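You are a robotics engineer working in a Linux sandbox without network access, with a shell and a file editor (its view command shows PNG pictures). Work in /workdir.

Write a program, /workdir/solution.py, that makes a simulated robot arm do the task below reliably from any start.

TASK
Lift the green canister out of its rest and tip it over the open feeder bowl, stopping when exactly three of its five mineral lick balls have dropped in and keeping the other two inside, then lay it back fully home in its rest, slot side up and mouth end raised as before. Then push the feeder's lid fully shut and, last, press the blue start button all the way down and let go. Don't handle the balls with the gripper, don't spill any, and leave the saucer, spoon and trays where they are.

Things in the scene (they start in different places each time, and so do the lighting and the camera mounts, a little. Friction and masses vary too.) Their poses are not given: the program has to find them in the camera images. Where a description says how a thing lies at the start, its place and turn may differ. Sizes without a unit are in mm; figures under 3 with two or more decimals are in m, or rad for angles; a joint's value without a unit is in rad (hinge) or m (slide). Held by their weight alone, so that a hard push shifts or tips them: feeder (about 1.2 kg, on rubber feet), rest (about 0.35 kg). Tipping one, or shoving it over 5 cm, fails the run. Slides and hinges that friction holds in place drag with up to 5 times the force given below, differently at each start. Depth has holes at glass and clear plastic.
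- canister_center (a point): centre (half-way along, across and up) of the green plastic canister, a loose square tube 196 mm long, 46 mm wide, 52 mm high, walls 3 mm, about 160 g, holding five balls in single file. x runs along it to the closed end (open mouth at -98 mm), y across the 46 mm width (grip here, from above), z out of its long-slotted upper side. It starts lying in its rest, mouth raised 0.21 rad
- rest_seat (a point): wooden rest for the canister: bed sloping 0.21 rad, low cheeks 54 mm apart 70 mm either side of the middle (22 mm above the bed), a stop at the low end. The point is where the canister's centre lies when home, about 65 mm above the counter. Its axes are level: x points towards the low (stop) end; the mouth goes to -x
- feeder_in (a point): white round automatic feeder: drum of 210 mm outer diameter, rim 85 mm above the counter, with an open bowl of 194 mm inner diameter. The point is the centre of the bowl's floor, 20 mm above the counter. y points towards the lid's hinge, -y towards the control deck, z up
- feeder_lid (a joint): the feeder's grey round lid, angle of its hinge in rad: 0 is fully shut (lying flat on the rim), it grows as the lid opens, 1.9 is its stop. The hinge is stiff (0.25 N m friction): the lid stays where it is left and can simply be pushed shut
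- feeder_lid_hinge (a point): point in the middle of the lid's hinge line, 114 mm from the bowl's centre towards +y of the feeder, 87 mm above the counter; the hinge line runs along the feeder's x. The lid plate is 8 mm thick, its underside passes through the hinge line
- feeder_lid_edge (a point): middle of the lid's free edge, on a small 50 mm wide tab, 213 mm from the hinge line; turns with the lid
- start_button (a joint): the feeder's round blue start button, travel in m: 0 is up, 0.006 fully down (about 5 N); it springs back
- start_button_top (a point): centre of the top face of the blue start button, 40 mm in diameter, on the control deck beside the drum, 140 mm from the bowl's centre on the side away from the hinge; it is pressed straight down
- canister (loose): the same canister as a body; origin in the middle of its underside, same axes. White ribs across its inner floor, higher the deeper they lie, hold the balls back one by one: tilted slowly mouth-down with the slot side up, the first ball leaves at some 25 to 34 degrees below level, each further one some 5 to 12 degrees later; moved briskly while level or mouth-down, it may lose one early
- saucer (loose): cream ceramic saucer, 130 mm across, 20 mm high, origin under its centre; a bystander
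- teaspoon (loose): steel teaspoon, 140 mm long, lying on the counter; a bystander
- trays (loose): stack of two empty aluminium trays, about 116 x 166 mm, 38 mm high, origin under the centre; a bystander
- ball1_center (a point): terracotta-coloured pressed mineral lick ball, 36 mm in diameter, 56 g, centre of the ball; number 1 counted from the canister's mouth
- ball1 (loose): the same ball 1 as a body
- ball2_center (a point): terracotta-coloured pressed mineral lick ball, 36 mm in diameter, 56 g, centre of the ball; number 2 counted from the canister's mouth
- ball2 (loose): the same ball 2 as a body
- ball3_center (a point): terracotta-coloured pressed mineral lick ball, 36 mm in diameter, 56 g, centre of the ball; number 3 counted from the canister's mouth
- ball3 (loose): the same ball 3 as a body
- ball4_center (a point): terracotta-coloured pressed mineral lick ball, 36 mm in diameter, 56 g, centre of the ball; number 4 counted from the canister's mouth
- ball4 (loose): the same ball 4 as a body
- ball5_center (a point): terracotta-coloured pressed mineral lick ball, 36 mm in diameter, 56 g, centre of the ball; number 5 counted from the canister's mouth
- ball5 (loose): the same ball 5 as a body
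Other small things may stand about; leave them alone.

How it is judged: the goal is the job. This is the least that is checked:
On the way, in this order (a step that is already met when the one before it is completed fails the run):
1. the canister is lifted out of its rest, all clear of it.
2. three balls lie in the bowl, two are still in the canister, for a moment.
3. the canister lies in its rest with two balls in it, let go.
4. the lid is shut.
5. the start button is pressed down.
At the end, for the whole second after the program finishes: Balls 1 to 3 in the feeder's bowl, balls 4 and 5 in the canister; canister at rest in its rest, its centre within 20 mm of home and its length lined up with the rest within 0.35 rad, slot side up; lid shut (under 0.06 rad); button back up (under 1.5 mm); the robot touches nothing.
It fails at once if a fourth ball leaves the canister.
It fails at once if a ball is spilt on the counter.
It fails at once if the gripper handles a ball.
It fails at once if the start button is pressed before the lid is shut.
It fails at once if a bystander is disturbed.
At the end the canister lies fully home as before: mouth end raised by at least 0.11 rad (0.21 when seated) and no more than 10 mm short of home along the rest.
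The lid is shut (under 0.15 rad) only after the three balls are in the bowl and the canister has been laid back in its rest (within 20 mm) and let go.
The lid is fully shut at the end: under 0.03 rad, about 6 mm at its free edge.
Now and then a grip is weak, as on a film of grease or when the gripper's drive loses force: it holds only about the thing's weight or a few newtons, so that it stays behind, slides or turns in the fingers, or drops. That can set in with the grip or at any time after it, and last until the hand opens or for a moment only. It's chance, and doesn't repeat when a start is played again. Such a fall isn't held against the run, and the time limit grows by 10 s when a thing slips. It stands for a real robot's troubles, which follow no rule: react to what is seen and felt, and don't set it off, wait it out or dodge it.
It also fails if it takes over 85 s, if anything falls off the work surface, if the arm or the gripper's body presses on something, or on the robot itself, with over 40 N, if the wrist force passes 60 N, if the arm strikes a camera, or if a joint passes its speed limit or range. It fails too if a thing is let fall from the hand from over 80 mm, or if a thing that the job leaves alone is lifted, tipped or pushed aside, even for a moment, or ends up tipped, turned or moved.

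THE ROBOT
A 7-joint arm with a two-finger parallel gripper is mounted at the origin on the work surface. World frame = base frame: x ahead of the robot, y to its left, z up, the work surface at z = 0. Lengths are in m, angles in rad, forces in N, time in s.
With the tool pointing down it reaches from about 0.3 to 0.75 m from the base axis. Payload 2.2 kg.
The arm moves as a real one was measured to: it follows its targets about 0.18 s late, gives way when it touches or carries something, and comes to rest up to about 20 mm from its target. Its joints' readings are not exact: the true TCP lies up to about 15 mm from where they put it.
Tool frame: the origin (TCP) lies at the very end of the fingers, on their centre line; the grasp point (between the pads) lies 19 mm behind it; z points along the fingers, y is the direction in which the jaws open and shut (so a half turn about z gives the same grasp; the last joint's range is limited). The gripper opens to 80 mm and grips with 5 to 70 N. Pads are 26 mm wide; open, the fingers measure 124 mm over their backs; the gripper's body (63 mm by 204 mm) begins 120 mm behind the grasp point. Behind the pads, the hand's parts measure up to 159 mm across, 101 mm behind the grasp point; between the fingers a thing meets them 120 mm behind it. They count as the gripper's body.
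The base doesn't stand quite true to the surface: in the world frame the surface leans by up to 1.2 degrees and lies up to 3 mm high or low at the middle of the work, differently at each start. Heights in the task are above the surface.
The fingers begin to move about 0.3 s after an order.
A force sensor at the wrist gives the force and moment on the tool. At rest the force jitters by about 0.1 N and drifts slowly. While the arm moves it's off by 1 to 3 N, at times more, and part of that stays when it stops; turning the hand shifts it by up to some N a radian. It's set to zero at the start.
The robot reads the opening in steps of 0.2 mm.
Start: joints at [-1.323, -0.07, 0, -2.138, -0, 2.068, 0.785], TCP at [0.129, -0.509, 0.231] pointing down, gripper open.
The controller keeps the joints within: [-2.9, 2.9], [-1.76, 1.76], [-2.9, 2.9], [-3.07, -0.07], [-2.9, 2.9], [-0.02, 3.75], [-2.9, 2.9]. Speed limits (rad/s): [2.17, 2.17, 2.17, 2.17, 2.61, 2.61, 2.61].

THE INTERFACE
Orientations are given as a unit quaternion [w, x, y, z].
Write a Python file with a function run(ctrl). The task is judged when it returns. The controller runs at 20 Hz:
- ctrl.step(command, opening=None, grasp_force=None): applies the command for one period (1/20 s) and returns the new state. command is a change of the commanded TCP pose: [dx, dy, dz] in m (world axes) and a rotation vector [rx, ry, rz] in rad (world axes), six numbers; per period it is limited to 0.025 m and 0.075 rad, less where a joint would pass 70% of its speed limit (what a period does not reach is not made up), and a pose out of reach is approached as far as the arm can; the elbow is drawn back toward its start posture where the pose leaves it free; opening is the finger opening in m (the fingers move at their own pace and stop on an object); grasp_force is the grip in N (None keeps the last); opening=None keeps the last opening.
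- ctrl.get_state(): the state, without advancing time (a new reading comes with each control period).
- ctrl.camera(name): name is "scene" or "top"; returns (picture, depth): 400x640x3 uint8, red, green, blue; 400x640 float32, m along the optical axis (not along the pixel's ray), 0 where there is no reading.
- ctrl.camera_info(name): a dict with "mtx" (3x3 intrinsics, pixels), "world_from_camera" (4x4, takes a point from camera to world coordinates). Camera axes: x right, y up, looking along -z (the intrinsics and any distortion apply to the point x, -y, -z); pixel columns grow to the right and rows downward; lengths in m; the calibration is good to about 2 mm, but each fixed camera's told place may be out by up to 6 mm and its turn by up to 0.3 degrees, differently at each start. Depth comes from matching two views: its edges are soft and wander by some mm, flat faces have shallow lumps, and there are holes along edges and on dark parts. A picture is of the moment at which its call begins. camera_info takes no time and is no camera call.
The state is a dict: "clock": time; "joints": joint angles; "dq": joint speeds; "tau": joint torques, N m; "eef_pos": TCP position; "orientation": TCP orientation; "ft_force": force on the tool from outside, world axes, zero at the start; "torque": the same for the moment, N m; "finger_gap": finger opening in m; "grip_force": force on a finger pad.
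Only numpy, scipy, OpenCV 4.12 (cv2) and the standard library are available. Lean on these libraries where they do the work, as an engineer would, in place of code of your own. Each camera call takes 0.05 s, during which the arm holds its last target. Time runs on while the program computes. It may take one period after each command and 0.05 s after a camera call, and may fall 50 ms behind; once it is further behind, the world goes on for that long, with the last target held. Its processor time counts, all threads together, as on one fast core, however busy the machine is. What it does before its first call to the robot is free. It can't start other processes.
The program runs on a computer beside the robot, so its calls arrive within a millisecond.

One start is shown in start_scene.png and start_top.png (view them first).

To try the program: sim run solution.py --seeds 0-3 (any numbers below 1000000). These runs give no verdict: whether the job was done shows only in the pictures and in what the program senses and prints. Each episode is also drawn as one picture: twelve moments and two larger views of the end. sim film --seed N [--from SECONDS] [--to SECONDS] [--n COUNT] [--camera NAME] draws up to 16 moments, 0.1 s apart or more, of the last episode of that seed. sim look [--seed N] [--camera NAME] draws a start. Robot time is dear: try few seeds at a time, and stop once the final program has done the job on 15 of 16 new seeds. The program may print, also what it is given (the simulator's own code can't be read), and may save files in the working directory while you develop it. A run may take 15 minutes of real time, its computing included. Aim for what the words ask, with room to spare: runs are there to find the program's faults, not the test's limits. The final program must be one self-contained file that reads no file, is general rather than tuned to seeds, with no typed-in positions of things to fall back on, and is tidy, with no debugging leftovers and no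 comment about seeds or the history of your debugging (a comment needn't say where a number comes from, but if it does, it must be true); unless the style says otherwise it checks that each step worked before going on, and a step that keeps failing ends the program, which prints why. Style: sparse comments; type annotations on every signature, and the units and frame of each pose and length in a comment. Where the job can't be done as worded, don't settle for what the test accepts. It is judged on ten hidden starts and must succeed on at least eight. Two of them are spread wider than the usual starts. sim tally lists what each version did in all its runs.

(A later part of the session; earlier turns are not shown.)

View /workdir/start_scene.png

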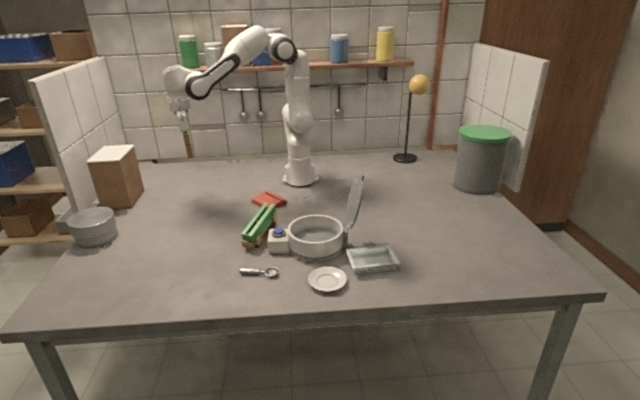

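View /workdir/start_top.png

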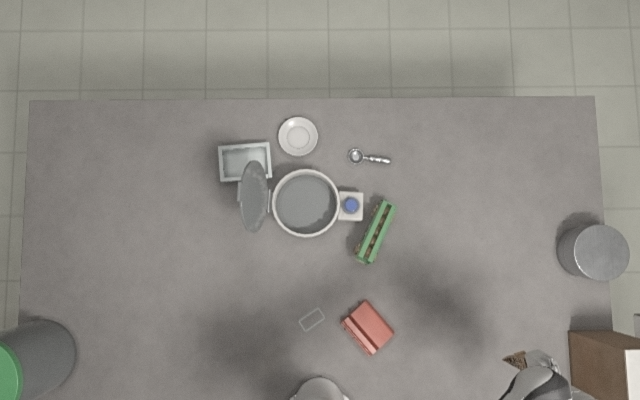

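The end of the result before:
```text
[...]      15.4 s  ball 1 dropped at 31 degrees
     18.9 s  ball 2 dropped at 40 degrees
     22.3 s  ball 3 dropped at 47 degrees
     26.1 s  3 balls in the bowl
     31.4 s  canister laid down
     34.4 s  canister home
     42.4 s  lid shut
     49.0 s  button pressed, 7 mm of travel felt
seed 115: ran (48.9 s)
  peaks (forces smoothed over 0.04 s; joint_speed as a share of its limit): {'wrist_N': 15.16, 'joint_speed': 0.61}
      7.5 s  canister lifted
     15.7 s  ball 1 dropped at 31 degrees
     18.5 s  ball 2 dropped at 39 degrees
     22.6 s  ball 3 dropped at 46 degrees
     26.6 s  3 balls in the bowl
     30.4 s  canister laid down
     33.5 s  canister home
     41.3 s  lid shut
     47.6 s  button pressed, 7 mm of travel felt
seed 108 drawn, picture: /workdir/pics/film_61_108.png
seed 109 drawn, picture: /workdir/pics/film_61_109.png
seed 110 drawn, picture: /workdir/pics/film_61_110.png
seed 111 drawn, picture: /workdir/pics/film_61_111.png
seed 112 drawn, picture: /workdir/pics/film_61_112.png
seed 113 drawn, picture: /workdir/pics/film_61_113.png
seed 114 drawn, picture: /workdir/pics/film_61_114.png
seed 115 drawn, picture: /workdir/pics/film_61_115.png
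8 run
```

View /workdir/pics/film_61_111.png

```bash
cd /workdir && cat solution.py | sed -n 1,560p
```

```bash
cd /workdir && cat solution.py | sed -n 560,1100p; cat dev.py
```

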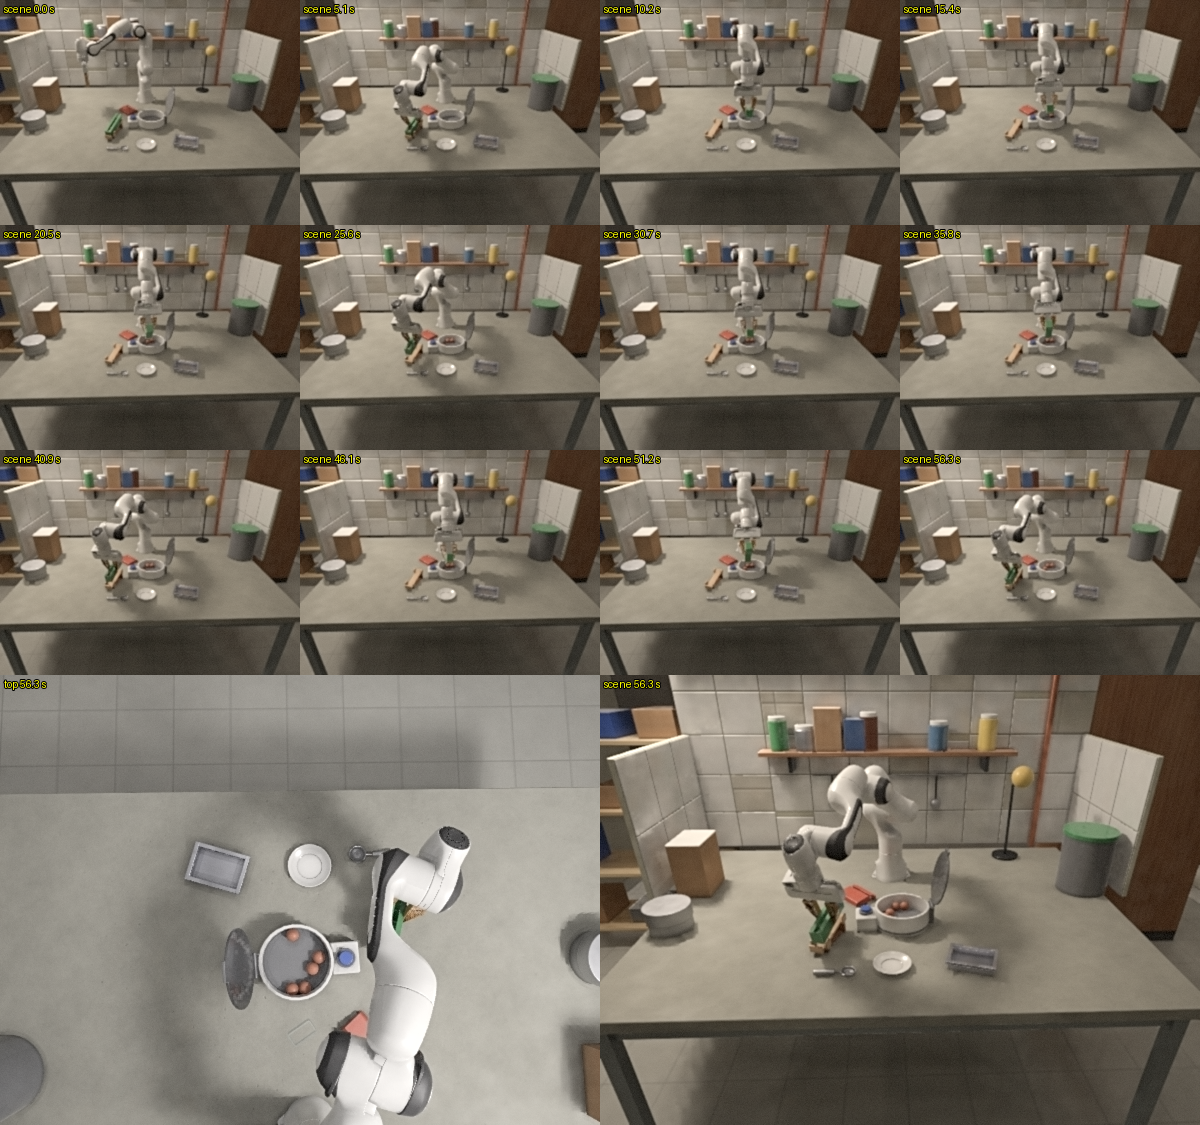

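```text
"""Pour three of the canister's five balls into the feeder, put it back, shut the lid, press start.

Lengths are in m, angles in rad, forces in N and times in s. Poses, points and lengths are in the
counter frame unless a comment says otherwise: the robot's base frame, levelled so that the counter is z = 0.
"""
from __future__ import annotations

from collections import deque
from collections.abc import Callable
from dataclasses import dataclass
from itertools import product
from typing import Any

import cv2
import numpy as np
from scipy.interpolate import PchipInterpolator
from scipy.optimize import least_squares
from scipy.spatial.distance import cdist
from scipy.spatial.transform import Rotation

Array = np.ndarray

PERIOD = 0.05  # s
UP = np.array([0.0, 0.0, 1.0])
WORK_MIN, WORK_MAX = np.array([0.2, -0.6]), np.array([0.85, 0.6])  # m, the searched part of the counter

CAN_HALF = np.array([0.098, 0.023, 0.026])  # m, canister frame (origin at its centre)
CAN_CORNERS = np.array(list(product((-1, 1), repeat=3))) * CAN_HALF  # m, canister frame
CAN_LIP = CAN_HALF * [-1, 0, -1]  # m, canister frame: lower edge of the mouth
CAN_HEEL = CAN_HALF * [1, 0, -1]  # m, canister frame: lower edge of the closed end
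GRASP_POINT = np.array([-0.002, 0.0, 0.0])  # m, canister frame: mouthwards, so a slip turns the mouth up
SEAT_HEIGHT, SEAT_TILT = 0.065, -0.21  # m, rad: the canister at home
CHEEK_HEIGHT = 0.022  # m above the rest's bed
BALL_RADIUS = 0.018  # m
BALLS_WANTED = 3

RIM_RADIUS = 0.101  # m, to the middle of the bowl's wall
RIM_HEIGHT, FLOOR_HEIGHT = 0.085, 0.020  # m above the counter
HINGE = np.array([0.0, 0.114, 0.087])  # m, feeder frame (origin on the counter under the bowl's centre)
LID_LENGTH = 0.213  # m from the hinge
BUTTON_DISTANCE = 0.140  # m from the bowl's centre

SHOULDER = np.array([0.0, 0.0, 0.333])  # m
WRIST_BEHIND, WRIST_ASIDE = 0.312, 0.088  # m, from the TCP along and across the tool's z
REACH = 0.68  # m from shoulder to wrist, with the elbow still bent
HAND_SIDE, PAD_HALF_WIDTH = 0.026, 0.013  # m, tool x: the body's flat side, the pads' edge
PADS = np.array([0.0, 0.0, -0.016])  # m, tool frame: the point put on GRASP_POINT
OPEN = 0.08  # m
GRIP_FORCE, COLLISION_FORCE = 60.0, 25.0  # N
MAX_ACCELERATION = 0.8  # m/s^2

STOP_GAP = 0.007  # m, left before the rest's stop when setting down
CARRY_HEIGHT = 0.115  # m, of the carried canister's lowest corner
POUR_START, POUR_END = 0.36, 1.12  # rad, mouth below level
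FIRST_BALL, BALL_SPACING = 0.44, 0.2  # rad: the first ball's least tilt, a long wait for the next
# How far (m, rad) the held canister may be from where it is expected; see fit_canister.
FREE_IN_HAND = np.array([0.02, 0.02, 0.02, 0.006, 0.2, 0.008])
FIRM_IN_HAND = np.array([0.02, 0.02, 0.02, 0.004, 0.004, 0.006])


class Failure(Exception):
    """A step could not be completed."""


class Slipped(Exception):
    """The canister is still between the fingers, but not held firmly."""


class Lost(Exception):
    """This grip is of no further use: the canister has to be let go and found again."""


@dataclass(frozen=True)
class Pose:
    """Rigid transform: position in m and rotation, of a child frame in its parent frame."""

    pos: Array
    rot: Rotation

    def __mul__(self, other: Pose) -> Pose:
        return Pose(self.apply(other.pos), self.rot * other.rot)

    def inv(self) -> Pose:
        return Pose(-self.rot.inv().apply(self.pos), self.rot.inv())

    def apply(self, points: Array) -> Array:
        return points @ self.rot.as_matrix().T + self.pos

    def local(self, points: Array) -> Array:
        return (points - self.pos) @ self.rot.as_matrix()

    def axis(self, index: int) -> Array:
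        return self.rot.as_matrix()[:, index]

    def shifted(self, shift: Array) -> Pose:
        return Pose(self.pos + shift, self.rot)

    def error_to(self, other: Pose) -> Array:
        """Translation (m) and rotation vector (rad) that lead to other, in the parent's axes."""
        return np.r_[other.pos - self.pos, (other.rot * self.rot.inv()).as_rotvec()]

    def moved(self, change: Array) -> Pose:
        """Inverse of error_to."""
        return Pose(self.pos + change[:3], Rotation.from_rotvec(change[3:]) * self.rot)

    @property
    def heading(self) -> float:
        """Turn about the vertical, rad, taken from the y axis so that it holds at any tilt."""
        return float(np.arctan2(-self.axis(1)[0], self.axis(1)[1]))

    @property
    def tilt(self) -> float:
        """Rise of the x axis above level, rad: for the canister, how far its mouth is down."""
        return float(np.arctan2(self.axis(0)[2], self.axis(2)[2]))


def attitude(heading: float, tilt: float = 0.0) -> Rotation:
    """Turned about the vertical by heading, with the x axis raised by tilt (both rad)."""
    return Rotation.from_euler("ZY", [heading, -tilt])


def norm(vectors: Array) -> Array:
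    return np.linalg.norm(vectors, axis=-1)


def blobs(mask: Array, least: int) -> list[Array]:
    """Masks of the connected parts with at least that many pixels, largest first."""
    _, labels, stats, _ = cv2.connectedComponentsWithStats(mask.astype(np.uint8))
    areas = stats[1:, cv2.CC_STAT_AREA]
    return [labels == i + 1 for i in np.argsort(-areas) if areas[i] >= least]


def grown(mask: Array, pixels: int) -> Array:
    """The mask dilated, or eroded if pixels is negative."""
    operation = cv2.dilate if pixels > 0 else cv2.erode
    return operation(mask.astype(np.uint8), np.ones((2 * abs(pixels) + 1,) * 2, np.uint8)) > 0


@dataclass
class View:
    """A cut-out of one picture."""

    camera: Camera
    corner: Array  # pixel (column, row) of the cut-out's first element
    colour: Array  # red, green, blue as shares of their sum, the counter being neutral
    depth: Array  # m along the optical axis, NaN without a reading
    points: Array  # m, counter frame, NaN without a reading

    def greenness(self) -> Array:
        red, green, blue = np.moveaxis(self.colour, -1, 0)
        return np.where(green > blue, green - np.maximum(red, (red + blue) / 2), 0.0) - self.camera.green_cast

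    def green(self) -> Array:
        """Green pixels, cut at a share of the nearby peak so that blur does not widen them."""
        greenness = self.greenness()
        return (greenness > 0.018) & (greenness > 0.35 * cv2.dilate(greenness, np.ones((5, 5))))

    def blue(self) -> Array:
        red, green, blue = np.moveaxis(self.colour, -1, 0)
        return blue - np.maximum(red, green) > 0.05

    def pixels(self, mask: Array) -> Array:
        return np.argwhere(mask)[:, ::-1] + self.corner


class Camera:
    """A fixed camera whose told pose is corrected so that it sees the counter at z = 0."""

    def __init__(self, ctrl: Any, name: str) -> None:
        self.ctrl, self.name = ctrl, name
        info = ctrl.camera_info(name)
        matrix, told = np.asarray(info["mtx"]), np.asarray(info["world_from_camera"])
        self.focal, self.centre = np.diag(matrix)[:2], matrix[:2, 2]  # pixels
        self.pose = Pose(told[:3, 3], Rotation.from_matrix(told[:3, :3] * [1, -1, -1]))  # z looks ahead
        picture, depth = ctrl.camera(name)
        self.size = np.array(depth.shape[::-1])
        grid = np.stack(np.meshgrid(*map(np.arange, self.size)), axis=-1)
        self.rays = np.dstack([(grid - self.centre) / self.focal, np.ones(depth.shape)])

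        picture, depth = picture[::3, ::3], depth[::3, ::3]
        points = self.pose.apply(self.rays[::3, ::3] * depth[..., None])
        inside = (depth > 0) & np.all((points[..., :2] > WORK_MIN) & (points[..., :2] < WORK_MAX), axis=-1)
        middle = (WORK_MIN + WORK_MAX) / 2
        points, picture = points[inside], picture[inside]
        design = np.c_[points[:, :2] - middle, np.ones(len(points))]
        plane = np.array([0.0, 0.0, np.median(points[:, 2])])
        for band in (0.02, 0.01, 0.007, 0.007):
            flat = np.abs(points[:, 2] - design @ plane) < band
            plane = np.linalg.lstsq(design[flat], points[flat, 2], rcond=None)[0]
        level = Rotation.from_rotvec([-plane[1], plane[0], 0.0])
        self.levelling = Pose(np.r_[middle, 0.0] - level.apply(np.r_[middle, plane[2]]), level)
        self.pose = self.levelling * self.pose
        white = np.median(picture[flat], axis=0)
        self.gain = white.mean() / white
        self.green_cast = 0.0  # how green white things look beside a tinted counter

    def project(self, points: Array) -> Array:
        local = self.pose.local(points)
        return local[..., :2] / local[..., 2:] * self.focal + self.centre

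    def onto_level(self, pixels: Array, height: float) -> Array:
        """Where the pixels' rays meet the level plane at that height; m, counter frame."""
        rays = self.pose.rot.apply(np.c_[(pixels - self.centre) / self.focal, np.ones(len(pixels))])
        return self.pose.pos + rays * (height - self.pose.pos[2]) / rays[:, 2:]

    def note_white(self, view: View, feeder: Pose) -> None:
        """Take the feeder's drum as the measure of what is not green."""
        local = feeder.local(view.points)
        drum = (norm(local[..., :2]) < RIM_RADIUS) & (local[..., 2] > 0.012) & (local[..., 2] < RIM_HEIGHT)
        self.green_cast = max(float(np.percentile(view.greenness()[drum], 75)), 0.0)

    def look(self, centre: Array, radius: float) -> View:
        """Take a picture and cut out what shows the sphere (m, counter frame)."""
        picture, depth = self.ctrl.camera(self.name)
        half = radius * self.focal / self.pose.local(centre)[2]
        first, last = (np.clip(self.project(centre) + side * half, 0, self.size).astype(int) for side in (-1, 1))
        window = np.s_[first[1]:last[1], first[0]:last[0]]
        colour = picture[window] * self.gain + 8.0  # the offset keeps dark noise colourless
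        depth = np.where(depth[window] > 0, depth[window], np.nan)
        points = self.pose.apply(self.rays[window] * depth[..., None])
        return View(self, first, colour / colour.sum(-1, keepdims=True), depth, points)


def box_distance(points: Array, half: Array) -> Array:
    """Signed distance (m) from a box centred on the origin of the points' frame."""
    excess = np.abs(points) - half
    return norm(np.maximum(excess, 0)) + np.minimum(excess.max(-1), 0)


def outline_distance(pixels: Array, corners: Array) -> Array:
    """Signed distance in pixels from the convex hull of the corners, positive outside."""
    hull = corners[cv2.convexHull(corners.astype(np.float32), returnPoints=False)[:, 0]]
    edges = np.roll(hull, -1, axis=0) - hull
    normals = edges[:, ::-1] * [1, -1] / norm(edges)[:, None]
    return (pixels @ normals.T - np.sum(hull * normals, axis=1)).max(axis=1)


def canister_mask(view: View, guess: Pose) -> Array:
    """Green patches that lie near the guessed canister."""
    near = box_distance(guess.local(view.points), CAN_HALF) < 0.07
    mask = np.zeros(near.shape, bool)
    for part in blobs(view.green(), 8):
        if near[part].mean() > 0.25:
            mask |= part
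    return mask


def fit_canister(views: list[View], guess: Pose, freedom: Array) -> tuple[Pose, float]:
    """Fit the canister's box to its outlines and depth points.

    freedom is how far the guess may be off along and about its heading, its left and up (m, rad).
    Returns the pose and the share of the depth points that lie on it.
    """
    points, eyes, outlines = np.empty((0, 3)), np.empty((0, 3)), []
    for view in views:
        mask = canister_mask(view, guess)
        if mask.sum() >= 30:
            inner = view.points[grown(mask, -1) & np.isfinite(view.depth)]
            inner = inner[::len(inner) // 200 + 1]
            points, eyes = np.r_[points, inner], np.r_[eyes, np.tile(view.camera.pose.pos, (len(inner), 1))]
            edge = view.pixels(mask & ~grown(mask, -1)).astype(float)
            outlines.append((view.camera, edge[outline_distance(edge, edge) > -1.5]))
    if len(points) < 15:
        return guess, 0.0
    axes = np.kron(np.eye(2), attitude(guess.heading).as_matrix()) * freedom

    def outer_points(pose: Pose) -> Array:
        """The points that are not seen through the slot."""
        eye, rays = pose.local(eyes), pose.local(points) - pose.local(eyes)
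        x, y, _ = (eye + rays * (CAN_HALF[2] - eye[:, 2:]) / rays[:, 2:]).T
        return points[(np.abs(y) > 0.012) | (x > 0.09) | (eye[:, 2] < 0.1)]

    def residuals(change: Array, scale: float, surface: Array) -> Array:
        pose = guess.moved(axes @ change)
        off = box_distance(pose.local(surface), CAN_HALF) / 0.005
        parts = [change, off / np.hypot(1, off / scale) ** 0.5]
        for camera, edge in outlines:
            off = outline_distance(edge, camera.project(pose.apply(CAN_CORNERS))) + 0.5
            # An edge inside the outline may belong to something that hides the canister.
            parts.append(off / np.hypot(1, off / scale) ** np.where(off > 0, 0.5, 1.0))
        return np.concatenate(parts)

    change, pose = np.zeros(6), guess
    for scale in (4.0, 1.0):
        change = least_squares(residuals, change, args=(scale, outer_points(pose)), ftol=1e-3, max_nfev=15).x
        pose = guess.moved(axes @ change)
    on_box = np.abs(box_distance(pose.local(outer_points(pose)), CAN_HALF)) < 0.008
    return pose, float(on_box.sum() / max(len(on_box), 15))


def in_work_area(view: View, low: float, high: float) -> Array:
    """Pixels that show the work area between two heights (m above the counter)."""
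    return np.all((view.points > np.r_[WORK_MIN, low]) & (view.points < np.r_[WORK_MAX, high]), axis=-1)


def find_canister(top: View, heading: float | None = None) -> Pose | None:
    """The canister's pose without roll. Its mouth is the higher end, unless a rough heading (rad) is given."""
    for part in blobs(top.green() & in_work_area(top, 0.02, 0.2), 150):
        points = top.points[part]
        (x, y), size, degrees = cv2.minAreaRect(points[:, :2].astype(np.float32))
        if not 0.13 < max(size) < 0.23 or min(size) > 0.1:
            continue
        angle = np.radians(degrees + (90 if size[1] > size[0] else 0))
        along = (points[:, :2] - [x, y]) @ [np.cos(angle), np.sin(angle)]
        slope, height = np.polyfit(along, points[:, 2], 1)
        backwards = slope > 0 if heading is None else np.cos(angle - heading) < 0
        if backwards:
            angle, slope = angle + np.pi, -slope
        guess = Pose(np.array([x, y, height - CAN_HALF[2]]), attitude(angle, np.arctan(slope)))
        pose, share = fit_canister([top], guess, np.array([0.02, 0.02, 0.02, 0.004, 0.05, 0.1]))
        if share > 0.35:
            return Pose(pose.pos, attitude(pose.heading, pose.tilt))
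    return None


def shows_slot(top: View, canister: Pose) -> bool:
    """Whether the middle of the pose's +z side lies deeper, or is less green, than the strips beside it."""
    points, eye = canister.local(top.points), canister.local(top.camera.pose.pos)
    x, y, _ = np.moveaxis(eye + (points - eye) * (CAN_HALF[2] - eye[2]) / (points[..., 2:] - eye[2]), -1, 0)
    upper = (np.abs(x) < 0.08) & (points[..., 2] > -0.03)
    middle, beside = upper & (np.abs(y) < 0.005), upper & (np.abs(np.abs(y) - 0.014) < 0.003)
    if min(middle.sum(), beside.sum()) < 20:
        return False
    height, green = points[..., 2], top.green()
    return bool(height[beside].mean() - height[middle].mean() > 0.003
                or green[beside].mean() - green[middle].mean() > 0.2)


def find_roll(top: View, side: View, unrolled: Pose) -> Pose | None:
    """The pose of a fallen canister with its roll; None if the slot does not face upwards."""
    guesses = [Pose(unrolled.pos, unrolled.rot * Rotation.from_euler("x", roll)) for roll in np.linspace(-0.9, 0.9, 5)]
    fits = [fit_canister([top, side], guess, np.array([0.02, 0.02, 0.02, 0.05, 0.1, 0.1])) for guess in guesses]
    for pose, share in sorted(fits, key=lambda fit: -fit[1]):
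        if share > 0.6 and abs(pose.axis(1)[2]) < 0.85 and shows_slot(top, pose):
            return pose
    return None


def seat_at(place: Array, heading: float) -> Pose:
    """The canister's pose at home in a rest standing at that place (m) and heading (rad)."""
    return Pose(np.r_[place[:2], SEAT_HEIGHT], attitude(heading, SEAT_TILT))


def find_seat(top: View, guess: Pose) -> Pose | None:
    """The canister's home, from a view of the empty rest near the guess; None if it is partly hidden."""
    frame = Pose(guess.pos * [1, 1, 0], attitude(guess.heading))
    local = frame.local(top.points)
    for part in blobs(np.all((local > [-0.17, -0.09, 0.017]) & (local < [0.17, 0.09, 0.09]), axis=-1), 700):
        points = local[part][:, :2]
        mean = points.mean(axis=0)
        axis = np.linalg.svd(points - mean, full_matrices=False)[2][0]
        axis *= np.sign(axis[0])
        first, last = np.percentile((points - mean) @ axis, [1, 99])
        width = np.ptp(np.percentile((points - mean) @ [-axis[1], axis[0]], [1, 99]))
        hidden = (grown(part, 3) & (local[..., 2] > 0.12)).any()
        if 0.195 < last - first < 0.22 and width < 0.09 and not hidden:
            middle = frame.apply(np.r_[mean + axis * (first + last) / 2, 0.0])
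            return seat_at(middle, guess.heading + np.arctan2(axis[1], axis[0]))
    return None


def find_buttons(top: View) -> list[Array]:
    """Centres (m) of the blue patches that could be the start button's top."""
    parts = blobs(top.blue() & in_work_area(top, 0.06, 0.11), 60)
    return [top.camera.onto_level(top.pixels(part), np.percentile(top.points[part, 2], 60)).mean(axis=0)
            for part in parts]


def find_feeder(top: View) -> tuple[Pose, Array]:
    """The open feeder's pose and the centre of its button's top (m)."""
    band = top.points[in_work_area(top, RIM_HEIGHT - 0.015, RIM_HEIGHT + 0.01)][:, :2]
    angles = np.linspace(0, 2 * np.pi, 120, endpoint=False)
    for button in find_buttons(top):
        near = band[norm(band - button[:2]) < BUTTON_DISTANCE + RIM_RADIUS + 0.02]
        centres = button[:2] + BUTTON_DISTANCE * np.c_[np.cos(angles), np.sin(angles)]
        votes = (np.abs(cdist(centres, near) - RIM_RADIUS) < 0.007).sum(axis=1)
        if votes.max() > 150:
            centre = least_squares(lambda c: norm(near - c) - RIM_RADIUS, centres[votes.argmax()],
                                   loss="arctan", f_scale=0.005).x
            x, y = centre - button[:2]
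            return Pose(np.r_[centre, 0.0], attitude(np.arctan2(-x, y))), button
    raise Failure("the feeder is not to be seen")


def lid_angle(views: list[View], feeder: Pose) -> float:
    """The hinge angle at which most depth points lie on the lid's plate."""
    points = np.concatenate([feeder.local(view.points).reshape(-1, 3) for view in views]) - HINGE
    radius = np.hypot(points[:, 1], points[:, 2])
    on_disc = (np.hypot(points[:, 0], radius - HINGE[1]) < 0.085) & (radius > 0.06)
    angles = np.arctan2(points[on_disc, 2], -points[on_disc, 1]) - 0.004 / radius[on_disc]
    angles = angles[(angles > -0.1) & (angles < 2.05)]
    if len(angles) < 40:
        raise Failure("the lid is not to be seen")
    trials = np.arange(0.0, 2.0, 0.02)
    best = trials[(np.abs(angles - trials[:, None]) < 0.05).sum(axis=1).argmax()]
    return float(np.median(angles[np.abs(angles - best) < 0.08]))


def bowl_redness(view: View, feeder: Pose) -> Array:
    """Red less green at each pixel that looks into the bowl; NaN elsewhere and where something is in the way."""
    pixels = view.pixels(np.ones(view.depth.shape, bool))
    opening = norm((view.camera.onto_level(pixels, RIM_HEIGHT) - feeder.pos)[:, :2]) < RIM_RADIUS - 0.004
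    clear = opening.reshape(view.depth.shape) & ~grown(view.points[..., 2] > RIM_HEIGHT + 0.015, 2)
    return np.where(clear, view.colour[..., 0] - view.colour[..., 1], np.nan)


def count_balls(view: View, feeder: Pose) -> int:
    """The number of balls on the bowl's floor that the terracotta pixels clearly call for."""
    redness = bowl_redness(view, feeder)
    clear = np.isfinite(redness)
    if clear.sum() < 100:
        return 0
    grid = np.array(list(product(np.arange(-0.084, 0.085, 0.006), repeat=2)))
    grid = grid[norm(grid) < 0.086]
    places = feeder.pos + np.c_[grid, np.full(len(grid), FLOOR_HEIGHT + BALL_RADIUS)]
    radius = BALL_RADIUS * view.camera.focal[0] / view.camera.pose.local(places)[:, 2:]  # pixels
    cover = (cdist(view.camera.project(places), view.pixels(clear)) < radius).astype(np.float32)
    redness = redness[clear] - np.percentile(redness[clear], 25)
    threshold = max(0.025, 0.48 * np.sort(redness)[-12])
    evidence = (np.clip(2 * (redness / threshold - 1), -1, 1) / (np.pi * radius.mean() ** 2)).astype(np.float32)
    likely = cover @ evidence > 0.2
    cover, apart = cover[likely], cdist(grid[likely], grid[likely]) > 1.7 * BALL_RADIUS

    # Beam search: add one ball at a time for as long as it explains enough new pixels.
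    covered, free, scores = np.zeros((1, len(evidence)), np.float32), np.ones((1, len(cover)), bool), np.zeros(1)
    for count in range(5):
        totals = np.where(free, scores[:, None] + ((1 - covered) * evidence) @ cover.T, -np.inf)
        if totals.size == 0 or totals.max() < scores[0] + 0.35:
            return count
        rows, added = np.unravel_index(np.argsort(-totals, axis=None)[:150], totals.shape)
        covered, free, scores = np.maximum(covered[rows], cover[added]), free[rows] & apart[added], totals[rows, added]
    return 5


def hand_parts(gap: float) -> list[Array]:
    """Corners of the hand's body and of its two wedge-shaped fingers; m, tool frame."""
    body = np.array(list(product((-HAND_SIDE, HAND_SIDE), (-0.1, 0.1), (-0.135, -0.2))))
    profile = [(0.0, 0.0), (0.003, 0.0), (0.036, -0.08), (0.039, -0.125), (0.0, -0.125)]
    finger = np.array([(x, gap / 2 + y, z) for x in (-PAD_HALF_WIDTH, PAD_HALF_WIDTH) for y, z in profile])
    return [body, finger, finger * [1, -1, 1]]


def hand_shift(view: View, tool: Pose, gap: float) -> Array | None:
    """How far the hand is seen from the given tool pose (m), or None if it isn't recognised."""
    zoom, search = 4, 32  # subpixels per pixel, subpixels searched each way
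    local = tool.local(view.points)
    seen = np.all((local > [-0.07, -0.14, -0.26]) & (local < [0.07, 0.14, 0.025]), axis=-1)
    seen = np.where(np.isnan(view.depth), 0.4, seen).astype(np.float32)
    seen = cv2.resize(seen, None, fx=zoom, fy=zoom)
    model, weight = np.zeros_like(seen), np.zeros_like(seen)
    surround = np.array(list(product((-0.01, 0.01), (-0.125, 0.125), (-0.18, 0.0))))
    for image, part in [(model, part) for part in hand_parts(gap)] + [(weight, surround)]:
        corners = (view.camera.project(tool.apply(part)) - view.corner + 0.5) * zoom - 0.5
        cv2.fillConvexPoly(image, cv2.convexHull(np.round(corners).astype(np.int32)), 1.0)
    template = ((2 * model - 1) * weight)[search:-search, search:-search]
    _, score, _, place = cv2.minMaxLoc(cv2.matchTemplate(seen, template, cv2.TM_CCORR))
    middle = view.camera.pose.local(tool.apply(np.array([0.0, 0.0, -0.12])))
    shift = view.camera.pose.rot.apply(np.r_[(np.array(place) - search) / zoom / view.camera.focal * middle[2], 0])

    # The flat side of the body gives the distance from the camera.
    local = tool.shifted(shift).local(view.points)
    side = local[np.all((local > [-0.07, -0.08, -0.185]) & (local < [0.07, 0.08, -0.15]), axis=-1), 0]
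    if len(side) < 50 or score < 0.55 * np.sum(template > 0):
        return None
    ray = view.camera.pose.rot.apply(middle)
    slope = ray @ tool.axis(0)
    return shift + ray * (np.median(side) + np.sign(slope) * HAND_SIDE) / slope


def tool_attitude(heading: float, tilt: float) -> Rotation:
    """Pointing down, then tilted so that the fingertips lead towards the heading (both rad)."""
    return attitude(heading, tilt) * Rotation.from_euler("x", np.pi)


def overreach(tool: Pose) -> float:
    """How far (m) the tool pose is beyond the arm's comfortable reach; negative if within it."""
    x, y, z = tool.local(SHOULDER)
    return float(np.hypot(np.hypot(x, y) - WRIST_ASIDE, z + WRIST_BEHIND) - REACH)


def within_reach(tool: Pose) -> Pose:
    """The tool pose, drawn towards the base if need be."""
    outwards = tool.pos * [1, 1, 0]
    return tool.shifted(-1.1 * max(overreach(tool), 0.0) * outwards / norm(outwards))


def raised(canister: Pose) -> Pose:
    """The canister pose, lifted if need be to clear the feeder and the rest."""
    return canister.shifted(UP * max(CARRY_HEIGHT - canister.apply(CAN_CORNERS)[:, 2].min(), 0.0))


def turned_about(pose: Pose, point: Array, angle: float) -> Pose:
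    """The pose tilted by the angle (rad) about its own y axis through the point (m, its own frame)."""
    turn = attitude(0.0, angle)
    return pose * Pose(point - turn.apply(point), turn)


def span(change: Array) -> Array:
    """Size of a pose change in m, a radian counting as 0.4 m."""
    return np.maximum(norm(change[..., :3]), 0.4 * norm(change[..., 3:]))


class Arm:
    """Moves the tool in the counter frame and trims away the arm's tracking error."""

    def __init__(self, ctrl: Any, levelling: Pose) -> None:
        self.ctrl = ctrl
        self.base = levelling  # the base frame, placed so that the tool is where the cameras see it
        self.state = ctrl.get_state()
        self.goal = self.sent = self.tool
        self.goals = deque([self.goal] * 4, maxlen=4)  # the arm follows this many periods late
        self.trim = np.zeros(6)  # m and rad, added to the goal
        self.wrenches = deque([np.zeros(6)] * 3, maxlen=3)  # N and N m, base frame
        self.pad_forces = deque([0.0] * 3, maxlen=3)  # N
        self.opening = OPEN  # m
        self.watch: Callable[[], None] | None = None  # called after every period

    @property
    def tool(self) -> Pose:
        turn = Rotation.from_quat(self.state["orientation"], scalar_first=True)
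        return self.base * Pose(np.asarray(self.state["eef_pos"]), turn)

    @property
    def force(self) -> Array:
        return np.mean(self.wrenches, axis=0)[:3]

    @property
    def moment(self) -> Array:
        return np.mean(self.wrenches, axis=0)[3:]

    @property
    def gap(self) -> float:
        return self.state["finger_gap"]

    @property
    def squeezing(self) -> bool:
        return max(self.pad_forces) > 0.7 * GRIP_FORCE

    def recalibrate(self, shift: Array) -> None:
        """Take the tool to be that much (m) further on than thought, without moving it."""
        self.base, self.goal, self.sent = (pose.shifted(shift) for pose in (self.base, self.goal, self.sent))
        self.goals.extend([self.goal] * 4)

    def step(self, goal: Pose, trimming: bool = True) -> None:
        missed = round((self.ctrl.get_state()["clock"] - self.state["clock"]) / PERIOD)
        error = self.tool.error_to(self.goals[0])
        if span(error) > 0.1:
            raise Failure("the arm does not follow its targets")
        if trimming:
            speed = span(self.goals[0].error_to(self.goal)) / (3 * PERIOD)
            self.trim += 0.12 / (1 + (speed / 0.06) ** 2) * error
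        self.goals.extend([self.goal] * missed + [goal])
        self.goal = goal
        change = self.sent.error_to(goal.moved(self.trim))
        change /= max(1.0, norm(change[:3]) / 0.024, norm(change[3:]) / 0.07)
        self.sent = self.sent.moved(change)
        command = self.base.rot.inv().apply(change.reshape(2, 3)).ravel()
        self.state = self.ctrl.step(command, self.opening, GRIP_FORCE)
        self.wrenches.append(np.r_[self.state["ft_force"], self.state["torque"]])
        self.pad_forces.append(self.state["grip_force"])
```

```text
        self.pad_forces.append(self.state["grip_force"])
        if self.watch:
            self.watch()

    def wait(self, seconds: float, trimming: bool = True) -> None:
        for _ in range(round(seconds / PERIOD)):
            self.step(self.goal, trimming)

    def relax(self) -> None:
        """Stop pressing: make the present pose the goal."""
        self.goals.extend([self.tool] * 4)
        self.step(self.tool, trimming=False)

    def guarded_move(self, waypoints: list[Pose], speed: float, limit: float) -> bool:
        """Follow a smooth curve at a mean speed (m/s); False if a force change of limit (N) stopped it."""
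        start, unloaded = self.goal, self.force
        knots = np.array([start.error_to(pose) for pose in [start, *waypoints]])
        lengths = np.r_[0.0, np.cumsum(span(np.diff(knots, axis=0)) + 1e-6)]
        duration = max(lengths[-1] / speed, np.sqrt(6 * lengths[-1] / MAX_ACCELERATION))
        phase = np.linspace(0.0, 1.0, int(duration / PERIOD) + 2)[1:]
        for change in PchipInterpolator(lengths, knots)(lengths[-1] * phase ** 2 * (3 - 2 * phase)):
            self.step(start.moved(change))
            if norm(self.force - unloaded) > limit:
                self.relax()
                return False
        return True

    def move(self, waypoints: list[Pose], speed: float = 0.25) -> None:
        if not self.guarded_move(waypoints, speed, COLLISION_FORCE):
            raise Failure("the arm ran into something")

    def settle(self, tolerance: float = 0.002) -> None:
        """Wait, for little over a second at most, until the tool is at its goal to within the tolerance (m)."""
        self.wait(0.25)
        for _ in range(20):
            error = self.tool.error_to(self.goal)
            if max(norm(error[:3]), 0.15 * norm(error[3:])) < tolerance:
                break
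            self.step(self.goal)

    def push(self, travel: Array, speed: float, limit: float, unloaded: Array | None = None) -> float | None:
        """Advance by the travel (m) at the speed (m/s) until the resistance reaches the limit (N).

        Returns how far (m) the obstacle gave way after the first touch, or None if the limit wasn't reached.
        """
        start, direction = self.goal, travel / norm(travel)
        unloaded = self.force if unloaded is None else unloaded
        last_free = self.tool.pos
        for share in np.linspace(0.0, 1.0, int(norm(travel) / speed / PERIOD) + 2)[1:]:
            resistance = (unloaded - self.force) @ direction
            if resistance > limit:
                return float((self.tool.pos - last_free) @ direction)
            if resistance < 1.5:
                last_free = self.tool.pos
            self.step(start.shifted(share * travel), trimming=resistance < 1.5)
        return None

    def set_fingers(self, opening: float) -> None:
        """Order an opening (m) and wait until the fingers stand still."""
        self.opening = opening
        self.wait(0.4, trimming=False)
        for _ in range(20):
            before = self.gap
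            self.wait(0.1, trimming=False)
            if abs(self.gap - before) < 0.0005:
                break


class Job:
    """The steps of the task and what is known about the scene."""

    def __init__(self, ctrl: Any) -> None:
        self.top, self.scene = Camera(ctrl, "top"), Camera(ctrl, "scene")
        self.arm = Arm(ctrl, self.top.levelling)
        self.parked = self.arm.tool
        view = self.overview()
        self.feeder, self.button = find_feeder(view)
        side_view = self.scene.look(self.feeder.pos + 0.15 * UP, 0.3)
        self.top.note_white(view, self.feeder)
        self.scene.note_white(side_view, self.feeder)
        canister = find_canister(view)
        if canister is None:
            raise Failure("the canister is not to be seen")
        self.seat = seat_at(canister.pos, canister.heading)  # the canister's pose at home
        self.align_cameras()
        self.lid = lid_angle([view, self.scene.look(self.feeder.pos + 0.15 * UP, 0.3)], self.feeder)  # rad
        self.grip = self.choose_grip()  # the tool in the canister's frame, as planned
        self.held = self.grip  # the same, as last seen
        self.sight_error = 0.0  # m, how much too far along its x the held canister is seen over the rest
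        self.poured = 0
        self.steepest = 0.0  # rad, the greatest tilt so far

    def report(self, message: str) -> None:
        print(f"{self.arm.state['clock']:5.1f} s  {message}")

    def overview(self) -> View:
        return self.top.look(np.r_[(WORK_MIN + WORK_MAX) / 2, 0.0], 0.6)

    def align_cameras(self) -> None:
        """Shift the scene camera so that it sees the canister where the top camera does."""
        views = [self.scene.look(self.seat.pos, 0.16) for _ in range(2)]
        seen, share = fit_canister(views, self.seat, np.array([0.02, 0.02, 0.001, 0.004, 0.004, 0.004]))
        if share < 0.4:
            raise Failure("the two cameras disagree about the canister")
        self.scene.pose = self.scene.pose.shifted((self.seat.pos - seen.pos) * [1, 1, 0])

    def calibrate_hand(self) -> bool:
        """Correct the joints' idea of the tool's position by the scene camera."""
        tool = self.arm.tool
        shifts = [hand_shift(self.scene.look(tool.pos - 0.1 * tool.axis(2), 0.2), tool, self.arm.gap) for _ in range(2)]
        shifts = [shift for shift in shifts if shift is not None]
        if shifts:
            self.arm.recalibrate(np.mean(shifts, axis=0))
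        return bool(shifts)

    def pouring(self, tilt: float) -> Pose:
        """The canister's pose with its lip over the bowl, lying along the hinge and clear of the lid."""
        aside = 0.022 + np.clip(LID_LENGTH * np.cos(self.lid), 0.0, 0.03)  # m
        # The faster, later balls start further back, to land on the floor and not rebound off an earlier ball.
        # The lip rises by as much as keeps the floor in the scene camera's view.
        steep = np.interp(tilt, [POUR_START, 0.65], [0.0, 1.0])
        place = np.array([0.01 + 0.03 * steep, -aside, RIM_HEIGHT + 0.018 + 0.012 * steep])  # m, feeder frame
        lip = self.feeder * Pose(place, attitude(0.0, tilt))
        return lip * Pose(-CAN_LIP, Rotation.identity())

    def choose_grip(self) -> Pose:
        """Lean the hand to the closed end as far as reach allows: that spares the wrist in a steep pour."""
        for lean in np.linspace(0.3, -0.15, 10):  # rad
            turn = tool_attitude(0.0, -lean)
            grip = Pose(GRASP_POINT - turn.apply(PADS), turn)
            if all(overreach(pose * grip) < 0 for pose in (raised(self.seat), self.pouring(POUR_START))):
                break
        return grip

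    @property
    def canister(self) -> Pose:
        """Where the held canister is taken to be."""
        return self.arm.tool * self.held.inv()

    @property
    def droop(self) -> float:
        """How far (rad) the mouth is left to stand up after turning in the fingers."""
        return float(np.clip((self.held * self.grip.inv()).tilt, 0.0, 1.1))

    def carry(self, waypoints: list[Pose], speed: float) -> None:
        """Take the canister through the poses; those on the way may be drawn into reach."""
        tools = [pose * self.held for pose in waypoints]
        if overreach(tools[-1]) > 0.03 or -tools[-1].axis(2)[2] < np.cos(1.15):
            raise Failure("the arm cannot bring the canister there with this grip")
        self.arm.move([*map(within_reach, tools[:-1]), tools[-1]], speed)

    def watch_loss(self) -> None:
        if self.arm.gap < 0.034:
            raise Lost("the canister left the fingers")

    def watch_grip(self) -> None:
        self.watch_loss()
        if not self.arm.squeezing:
            raise Slipped("the grip lost its force")

    def fit_held(self, views: list[View]) -> Pose | None:
        """The held canister's pose, allowing for a slide or turn between the pads; None if it is unclear."""
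        expected = self.canister
        fits = [fit_canister(views, expected, FREE_IN_HAND)]
        if 0 < fits[0][1] < 0.8:
            pivot = self.held.apply(PADS)
            for angle in (-1.8, -1.35, -0.9, -0.45, 0.4):
                pose, share = fit_canister(views, turned_about(expected, pivot, angle), FREE_IN_HAND)
                fits.append((pose, share - 0.1))
        for pose, share in sorted(fits, key=lambda fit: -fit[1]):
            fingers = pose.local(self.arm.tool.apply(PADS))
            between_pads = box_distance(fingers, CAN_HALF) < 0.015 and pose.axis(1) @ expected.axis(1) > 0.995
            # The box fits as well end for end, which shows as a steep turn mouth down.
            if share > 0.5 and between_pads and pose.tilt < expected.tilt + 0.8:
                return pose
        return None

    def has_shifted(self, seen: Pose | None, turn: float = 0.18) -> bool:
        """Whether the canister is seen to have slid in the fingers, or turned by more than turn (rad)."""
        change = np.zeros(6) if seen is None else self.canister.error_to(seen)
        return bool(norm(change[:3]) > 0.022 or norm(change[3:]) > turn)

    def see_held(self, turn: float = 0.18) -> bool:
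        """Measure the canister's place in the hand; True if it has shifted there (turn in rad)."""
        views = [camera.look(self.canister.pos, 0.2) for camera in (self.scene, self.top)]
        seen = self.fit_held(views)
        if seen is None:
            return False
        shifted = self.has_shifted(seen, turn)
        if not shifted:
            seen, _ = fit_canister(views, self.canister, FIRM_IN_HAND)
        self.held = seen.inv() * self.arm.tool
        return shifted

    def pick_up(self, lying: Pose) -> None:
        arm = self.arm
        # A canister that stands mouth up after a fall is gripped with the hand as upright as need be.
        grasps = [turned_about(lying, GRASP_POINT, angle) * self.grip for angle in np.arange(0.0, 1.15, 0.05)]
        grasp = next((pose for pose in grasps if pose.axis(0)[2] > -0.55 and overreach(pose) < 0.015), None)
        if grasp is None:
            raise Failure("the canister is out of reach")
        self.held = lying.inv() * grasp
        arm.opening = OPEN
        hover = within_reach(Pose(grasp.pos + 0.11 * UP, tool_attitude(lying.heading, -0.05)))
        arm.move([Pose(arm.goal.pos * 0.3 + hover.pos * 0.7 + 0.03 * UP, hover.rot), hover], 0.3)
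        arm.settle(0.006)
        if not self.calibrate_hand():
            raise Lost("the hand is not to be seen")
        if not arm.guarded_move([grasp.shifted(-0.06 * grasp.axis(2)), grasp], 0.15, 10.0):
            raise Lost("the fingers met something on the way down")
        arm.settle()
        arm.set_fingers(0.0)
        if not 0.04 < arm.gap < 0.05:
            raise Lost("the fingers did not close on the canister")
        self.lift(lying)

    def lift(self, lying: Pose) -> None:
        arm, held, normal = self.arm, self.held, lying.axis(2)
        arm.watch = self.watch_grip
        try:
            arm.move([(lying * held).shifted(0.04 * normal)], 0.08)
            arm.settle(0.004)
            shifted = self.see_held(0.13)
            self.sight_error, aside, rise = (arm.tool * held.inv()).local(self.canister.pos)
            if shifted or rise < -0.008:
                raise Slipped("the canister did not rise with the hand")
        except Slipped as trouble:
            arm.watch = self.watch_loss
            arm.push((lying * held).pos - arm.goal.pos - 0.001 * normal, 0.04, 7.0)
            raise Lost(str(trouble)) from trouble
        if self.is_home(lying):
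            # Fingers that closed off centre have taken the rest along, less the play between its cheeks.
            ahead, left, _ = self.seat.local(lying.pos) + [0.0, aside, 0.0]  # m
            shift = np.array([max(ahead, 0.0), left - np.clip(left, -0.004, 0.004), 0.0])
            self.seat = seat_at(self.seat.apply(shift), self.seat.heading)
        self.report("canister lifted")

    def look_at_rest(self) -> None:
        """Follow the rest if it has clearly moved."""
        seen = find_seat(self.top.look(self.seat.pos, 0.2), self.seat)
        if seen is not None:
            change = self.seat.error_to(seen)
            if norm(change[:3]) > 0.007 or norm(change[3:]) > 0.06:
                self.seat = seen

    def go_to_bowl(self) -> None:
        here = self.canister
        self.carry([raised(Pose(here.pos, attitude(here.heading, -0.12))), raised(self.pouring(0.05)),
                    self.pouring(POUR_START)], 0.18)
        self.arm.settle(0.005)
        self.look_at_rest()
        if self.see_held():
            raise Slipped("the canister shifted on the way to the bowl")

    def pour(self) -> None:
        """Tilt slowly until the last ball wanted has dropped, or a ball is overdue and may have been missed.

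        A ball can bounce behind the near wall at once, so every stir in a quiet bowl counts as a ball.
        """
        tilt = last_drop = max(POUR_START, self.steepest - 0.06)
        overdue = max(self.steepest, FIRST_BALL) + BALL_SPACING
        self.carry([self.pouring(tilt)], 0.06)
        self.arm.settle(0.004)
        counts, stirs, shifts = deque([0] * 3, maxlen=3), deque([False] * 3, maxlen=3), deque([False] * 3, maxlen=3)
        redness = np.nan
        while tilt < overdue:
            view = self.scene.look(self.feeder.pos + 0.12 * UP, 0.2)
            before, redness = redness, bowl_redness(view, self.feeder)
            stirs.append(np.sum(np.abs(redness - before) > 0.025) >= 10)
            counts.append(count_balls(view, self.feeder))
            total = max(self.poured + int(stirs[-1] and tilt > last_drop + 0.035), min(counts))
            if total > self.poured:
                self.poured, last_drop, overdue = total, tilt, tilt + BALL_SPACING
                self.report(f"ball {total} dropped at {np.degrees(tilt):.0f} degrees")
            if self.poured >= BALLS_WANTED:
                return

            shifts.append(self.has_shifted(self.fit_held([view])))
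            if all(shifts):
                if self.see_held():
                    raise Slipped("the canister shifted while pouring")
                shifts.append(False)
            if not any(stirs):
                rate = 0.04 if self.poured == BALLS_WANTED - 1 else 0.055  # rad/s
                tilt += rate * 2 * PERIOD  # a picture and a step take a period each
            if tilt > POUR_END:
                raise Failure("too few balls came out at the steepest tilt")
            self.steepest = max(self.steepest, tilt)
            self.arm.step(self.pouring(tilt) * self.held)

    def landing(self, droop: float) -> Pose:
        """The canister with its heel on the bed, a little short of the stop, and its mouth up by droop (rad)."""
        short = STOP_GAP + CHEEK_HEIGHT * np.tan(droop) - self.sight_error
        return turned_about(self.seat.shifted(-short * self.seat.axis(0)), CAN_HEEL, -droop)

    def go_to_rest(self) -> None:
        self.arm.watch = self.watch_loss
        here = self.arm.goal * self.held.inv()
        hover = self.landing(self.droop).shifted(0.035 * self.seat.axis(2))
        waypoints = [hover]
        if norm((hover.pos - here.pos)[:2]) > 0.06:
            level = Pose(here.pos, attitude(here.heading, min(here.tilt, 0.05 - self.droop)))
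            waypoints = [raised(level), raised(hover), hover]
        self.carry(waypoints, 0.2)
        self.arm.settle(0.004)

    def count_in_bowl(self) -> None:
        """Recount from above, which shows the whole bowl once the arm is over the rest."""
        views = [self.top.look(self.feeder.pos + 0.06 * UP, 0.13) for _ in range(3)]
        count = sorted(count_balls(view, self.feeder) for view in views)[1]
        pixel = self.top.pose.local(self.feeder.pos + RIM_HEIGHT * UP)[2] / self.top.focal[0]  # m
        in_view = np.isfinite(bowl_redness(views[0], self.feeder)).sum() * pixel ** 2 / (np.pi * RIM_RADIUS ** 2)
        self.poured = count if in_view > 0.88 else max(count, self.poured)
        self.report(f"{self.poured} balls in the bowl")
        if self.poured > BALLS_WANTED:
            raise Failure("too many balls dropped")

    def lay_down(self) -> None:
        arm, (along, left, normal) = self.arm, self.seat.rot.as_matrix().T
        offset = np.zeros(3)  # m
        for attempt in range(4):
            if attempt != 1:
                self.see_held(0.07)
            droop = self.droop
            self.carry([self.landing(droop).shifted(offset + 0.028 * normal)], 0.1)
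            arm.settle()
            unloaded = arm.moment
            arm.push(-0.045 * normal, 0.022, 2.5)
            roll = (arm.moment - unloaded) @ along
            arm.relax()
            height = (self.canister.pos - self.landing(droop).pos) @ normal  # m
            if height < 0.011:
                break
            # It stands on a cheek, the roll moment telling which, or on the stop.
            offset = offset - 0.004 * np.sign(roll) * left - 0.002 * along
        else:
            raise Lost("the canister does not go into its rest")

        # Lower the mouth if it stands high, then slide down the bed to a little beyond the stop.
        offset = offset + (height + 0.0015) * normal
        poses = [self.landing(angle).shifted(offset) for angle in np.linspace(droop, 0.0, int(droop / 0.1) + 1)]
        poses.append(self.landing(0.0).shifted(offset + (STOP_GAP + 0.004 - offset @ along) * along))
        tools = [pose * self.held for pose in poses]
        tools = tools[:1] + [tool for tool in tools[1:] if tool.axis(0)[2] < np.sin(0.65)]  # the wrist's range
        if arm.guarded_move(tools, 0.1, 12.0):
            arm.settle()
        arm.relax()
        self.report("canister laid down")

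    def let_go(self) -> None:
        self.arm.watch = None
        self.arm.set_fingers(OPEN)

    def withdraw_and_find_canister(self, heading: float) -> Pose:
        """Clear the top camera's view; heading (rad) is the canister's when last known."""
        arm = self.arm
        over_feeder = Pose(self.feeder.apply(np.array([0.0, 0.03, 0.35])), self.lid_attitude())
        for lookout in (within_reach(over_feeder), self.parked):
            arm.move([within_reach(Pose(arm.goal.pos + 0.08 * UP, arm.goal.rot)), lookout], 0.3)
            arm.wait(0.1)
            view = self.overview()
            lying = find_canister(view, heading)
            if lying is None:
                continue
            if not (self.is_home(lying) and shows_slot(view, lying)):
                lying = find_roll(view, self.scene.look(lying.pos, 0.2), lying)
            if lying is None:
                raise Failure("the canister has fallen on its side or its back")
            return lying
        raise Failure("the canister is not to be seen")

    def is_home(self, lying: Pose) -> bool:
        along, aside, height = self.seat.local(lying.pos)  # m, canister frame at home
        return bool(-0.006 < along < 0.02 and abs(aside) < 0.012 and abs(height) < 0.007
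                    and norm(self.seat.error_to(lying)[3:]) < 0.1)

    def fill_bowl(self) -> None:
        """With the canister in hand: pour what is missing and bring it back over the rest."""
        for _ in range(3):
            self.arm.watch = self.watch_grip
            self.go_to_bowl()
            self.pour()
            self.go_to_rest()
            self.count_in_bowl()
            if self.poured == BALLS_WANTED:
                return
        raise Failure("the balls could not be counted")

    def handle(self, lying: Pose) -> None:
        """With one grip: pick the canister up, pour if that is still to do, and lay it in its rest."""
        fallen = not self.is_home(lying)
        self.pick_up(lying)
        if fallen:
            self.count_in_bowl()
        try:
            if self.poured < BALLS_WANTED and self.droop < 0.15:
                self.fill_bowl()
            else:
                self.arm.watch = self.watch_loss
                aside = Pose(self.feeder.pos + 0.03 * self.feeder.axis(0) - 0.07 * self.feeder.axis(1),
                             attitude(self.feeder.heading, -0.1 - self.droop))
                self.arm.move([within_reach(raised(pose) * self.held) for pose in (self.canister, aside)], 0.2)
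                self.look_at_rest()
                self.go_to_rest()
        except Slipped as trouble:
            self.report(str(trouble))
            self.go_to_rest()
            self.count_in_bowl()
        self.lay_down()

    def serve_balls(self) -> None:
        """Pour and put the canister home, taking a fresh grip whenever one gives way."""
        lying = self.seat
        for _ in range(4):
            try:
                self.handle(lying)
            except Lost as trouble:
                self.report(str(trouble))
                self.arm.watch = None
                self.arm.relax()
            heading = self.canister.heading
            self.let_go()
            lying = self.withdraw_and_find_canister(heading)
            if self.poured == BALLS_WANTED and self.is_home(lying):
                self.report("canister home")
                return
        raise Failure("four grips did not get the balls poured and the canister home")

    def on_lid(self, angle: float, above: float = 0.0) -> Array:
        """The point (m) where the fingertips push the lid at that angle (rad), lifted off it by above (m)."""
        along, normal = np.array([0, -np.cos(angle), np.sin(angle)]), np.array([0, np.sin(angle), np.cos(angle)])
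        return self.feeder.apply(HINGE + 0.175 * along + above * normal)

    def behind_lid(self) -> list[Array]:
        """Two points (m): above the lid's edge on its far side, and from there down to its back."""
        behind = self.on_lid(self.lid, 0.075)
        edge_height = HINGE[2] + LID_LENGTH * np.sin(self.lid)
        return [np.r_[behind[:2], max(edge_height + 0.04, behind[2])], behind]

    def lid_attitude(self) -> Rotation:
        """The most upright hand that reaches over the lid."""
        turns = [tool_attitude(self.feeder.heading, tilt) for tilt in np.linspace(0.15, 0.7, 12)]
        return next((turn for turn in turns if overreach(Pose(self.behind_lid()[0], turn)) < 0), turns[-1])

    def shut_lid(self) -> None:
        arm = self.arm
        arm.opening = 0.0
        for _ in range(3):
            turn, points = self.lid_attitude(), self.behind_lid()
            over = np.r_[arm.goal.pos[:2], max(arm.goal.pos[2], points[0][2])]
            arm.move([Pose(point, turn) for point in (over, *points)], 0.25)
            arm.settle(0.008)
            unloaded = arm.force
            angles = np.linspace(max(self.lid - 0.05, 0.21), 0.2, 12)
            arm.guarded_move([Pose(self.on_lid(angle), turn) for angle in angles], 0.09, 18.0)
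            pressed = arm.push(-0.065 * UP, 0.02, 13.0, unloaded) is not None
            arm.wait(0.2, trimming=False)
            arm.move([arm.tool.shifted(0.045 * UP)], 0.15)
            self.lid = lid_angle([self.scene.look(self.feeder.pos + 0.15 * UP, 0.3)], self.feeder)
            if pressed and self.lid < 0.1:
                self.report("lid shut")
                return
        raise Failure("the lid does not shut")

    def press_button(self) -> None:
        arm, turn = self.arm, tool_attitude(self.feeder.heading, 0.15)
        # The tilted fingertips touch with their near corner first.
        aim = 0.5 * PAD_HALF_WIDTH * self.feeder.axis(0)  # m
        for _ in range(3):
            hover = Pose(self.button + aim + 0.065 * UP, turn)
            arm.move([hover])
            arm.settle(0.006)
            if not self.calibrate_hand():
                self.report("the hand is not to be seen, so its last calibration stands")
            arm.move([hover.shifted(-0.048 * UP)], 0.1)
            arm.settle()
            give = arm.push(-0.05 * UP, 0.015, 11.0)
            arm.wait(0.3, trimming=False)
            arm.move([hover], 0.15)
            if give is not None and give > 0.003:
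                arm.wait(0.3)
                self.report(f"button pressed, {1000 * give:.0f} mm of travel felt")
                return
            arm.move([hover.shifted(0.1 * UP), self.parked], 0.35)
            buttons = [button for button in find_buttons(self.overview()) if norm(button - self.button) < 0.06]
            self.button = buttons[0] if buttons else self.button
            arm.move([hover.shifted(0.1 * UP)], 0.35)
        raise Failure("the button does not go down")


def run(ctrl: Any) -> None:
    try:
        job = Job(ctrl)
        job.serve_balls()
        job.shut_lid()
        job.press_button()
    except Failure as reason:
        print(f"Stopped: {reason}.")
import sys; sys.path.insert(0,"/workdir")
import numpy as np, solution as S
from rec import Rec
np.set_printoptions(precision=4,suppress=True,linewidth=200)
def wrap(cls,name,after):
    f=getattr(cls,name)
    def g(*a,**k):
        r=f(*a,**k); after(r,*a); return r
    setattr(cls,name,g)
mm=lambda v: np.round(np.asarray(v)*1000).astype(int)
def run(c,fault=None):
    c=Rec(c); c.extra=[]; tag="%d"%(c.info["top"]["world_from_camera"][0,3]*1e6); T=lambda: round(c.get_state()["clock"],1)
    if fault: fault(c,S)
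    wrap(S.Job,"__init__",lambda r,j,*a: print(tag,"seat",mm(j.seat.pos[:2]),round(j.seat.heading,2),"feeder",mm(j.feeder.pos[:2]),round(j.feeder.heading,2),"lid",round(j.lid,2),"lean",round(-j.grip.tilt,2)))
    wrap(S.Arm,"recalibrate",lambda r,a,s: print("   cal",mm(s)))
    wrap(S.Job,"see_held",lambda r,j,*a: print("   held",T(),r,mm(j.grip.inv().error_to(j.held.inv()))))
    wrap(S,"find_seat",lambda r,v,g: print("   seat",None if r is None else mm(g.error_to(r))))
    wrap(S.Job,"is_home",lambda r,j,l: print("   home",mm(j.seat.local(l.pos)),mm(j.seat.error_to(l)[3:])))
    wrap(S.Arm,"push",lambda r,a,*k: print("   push",T(),r and round(r,4),a.force.round(1),mm(a.tool.pos)))
    wrap(S,"count_balls",lambda r,*a: c.extra.append((T(),r)))
    wrap(S,"find_roll",lambda r,*a: print("   roll",r and (mm(r.pos),r.rot.as_euler("ZYX"))))
    wrap(S,"lid_angle",lambda r,*a: print("   lid",round(r,3)))
    try: S.run(c)
    finally:
        print("   counts","".join(str(n) for t,n in c.extra))
        q=np.array([s[3]["joints"] for s in c.steps]); print("   qmin",q.min(0).round(2),"qmax",q.max(0).round(2))
        c.save("data/r_%s.pkl"%tag)
```

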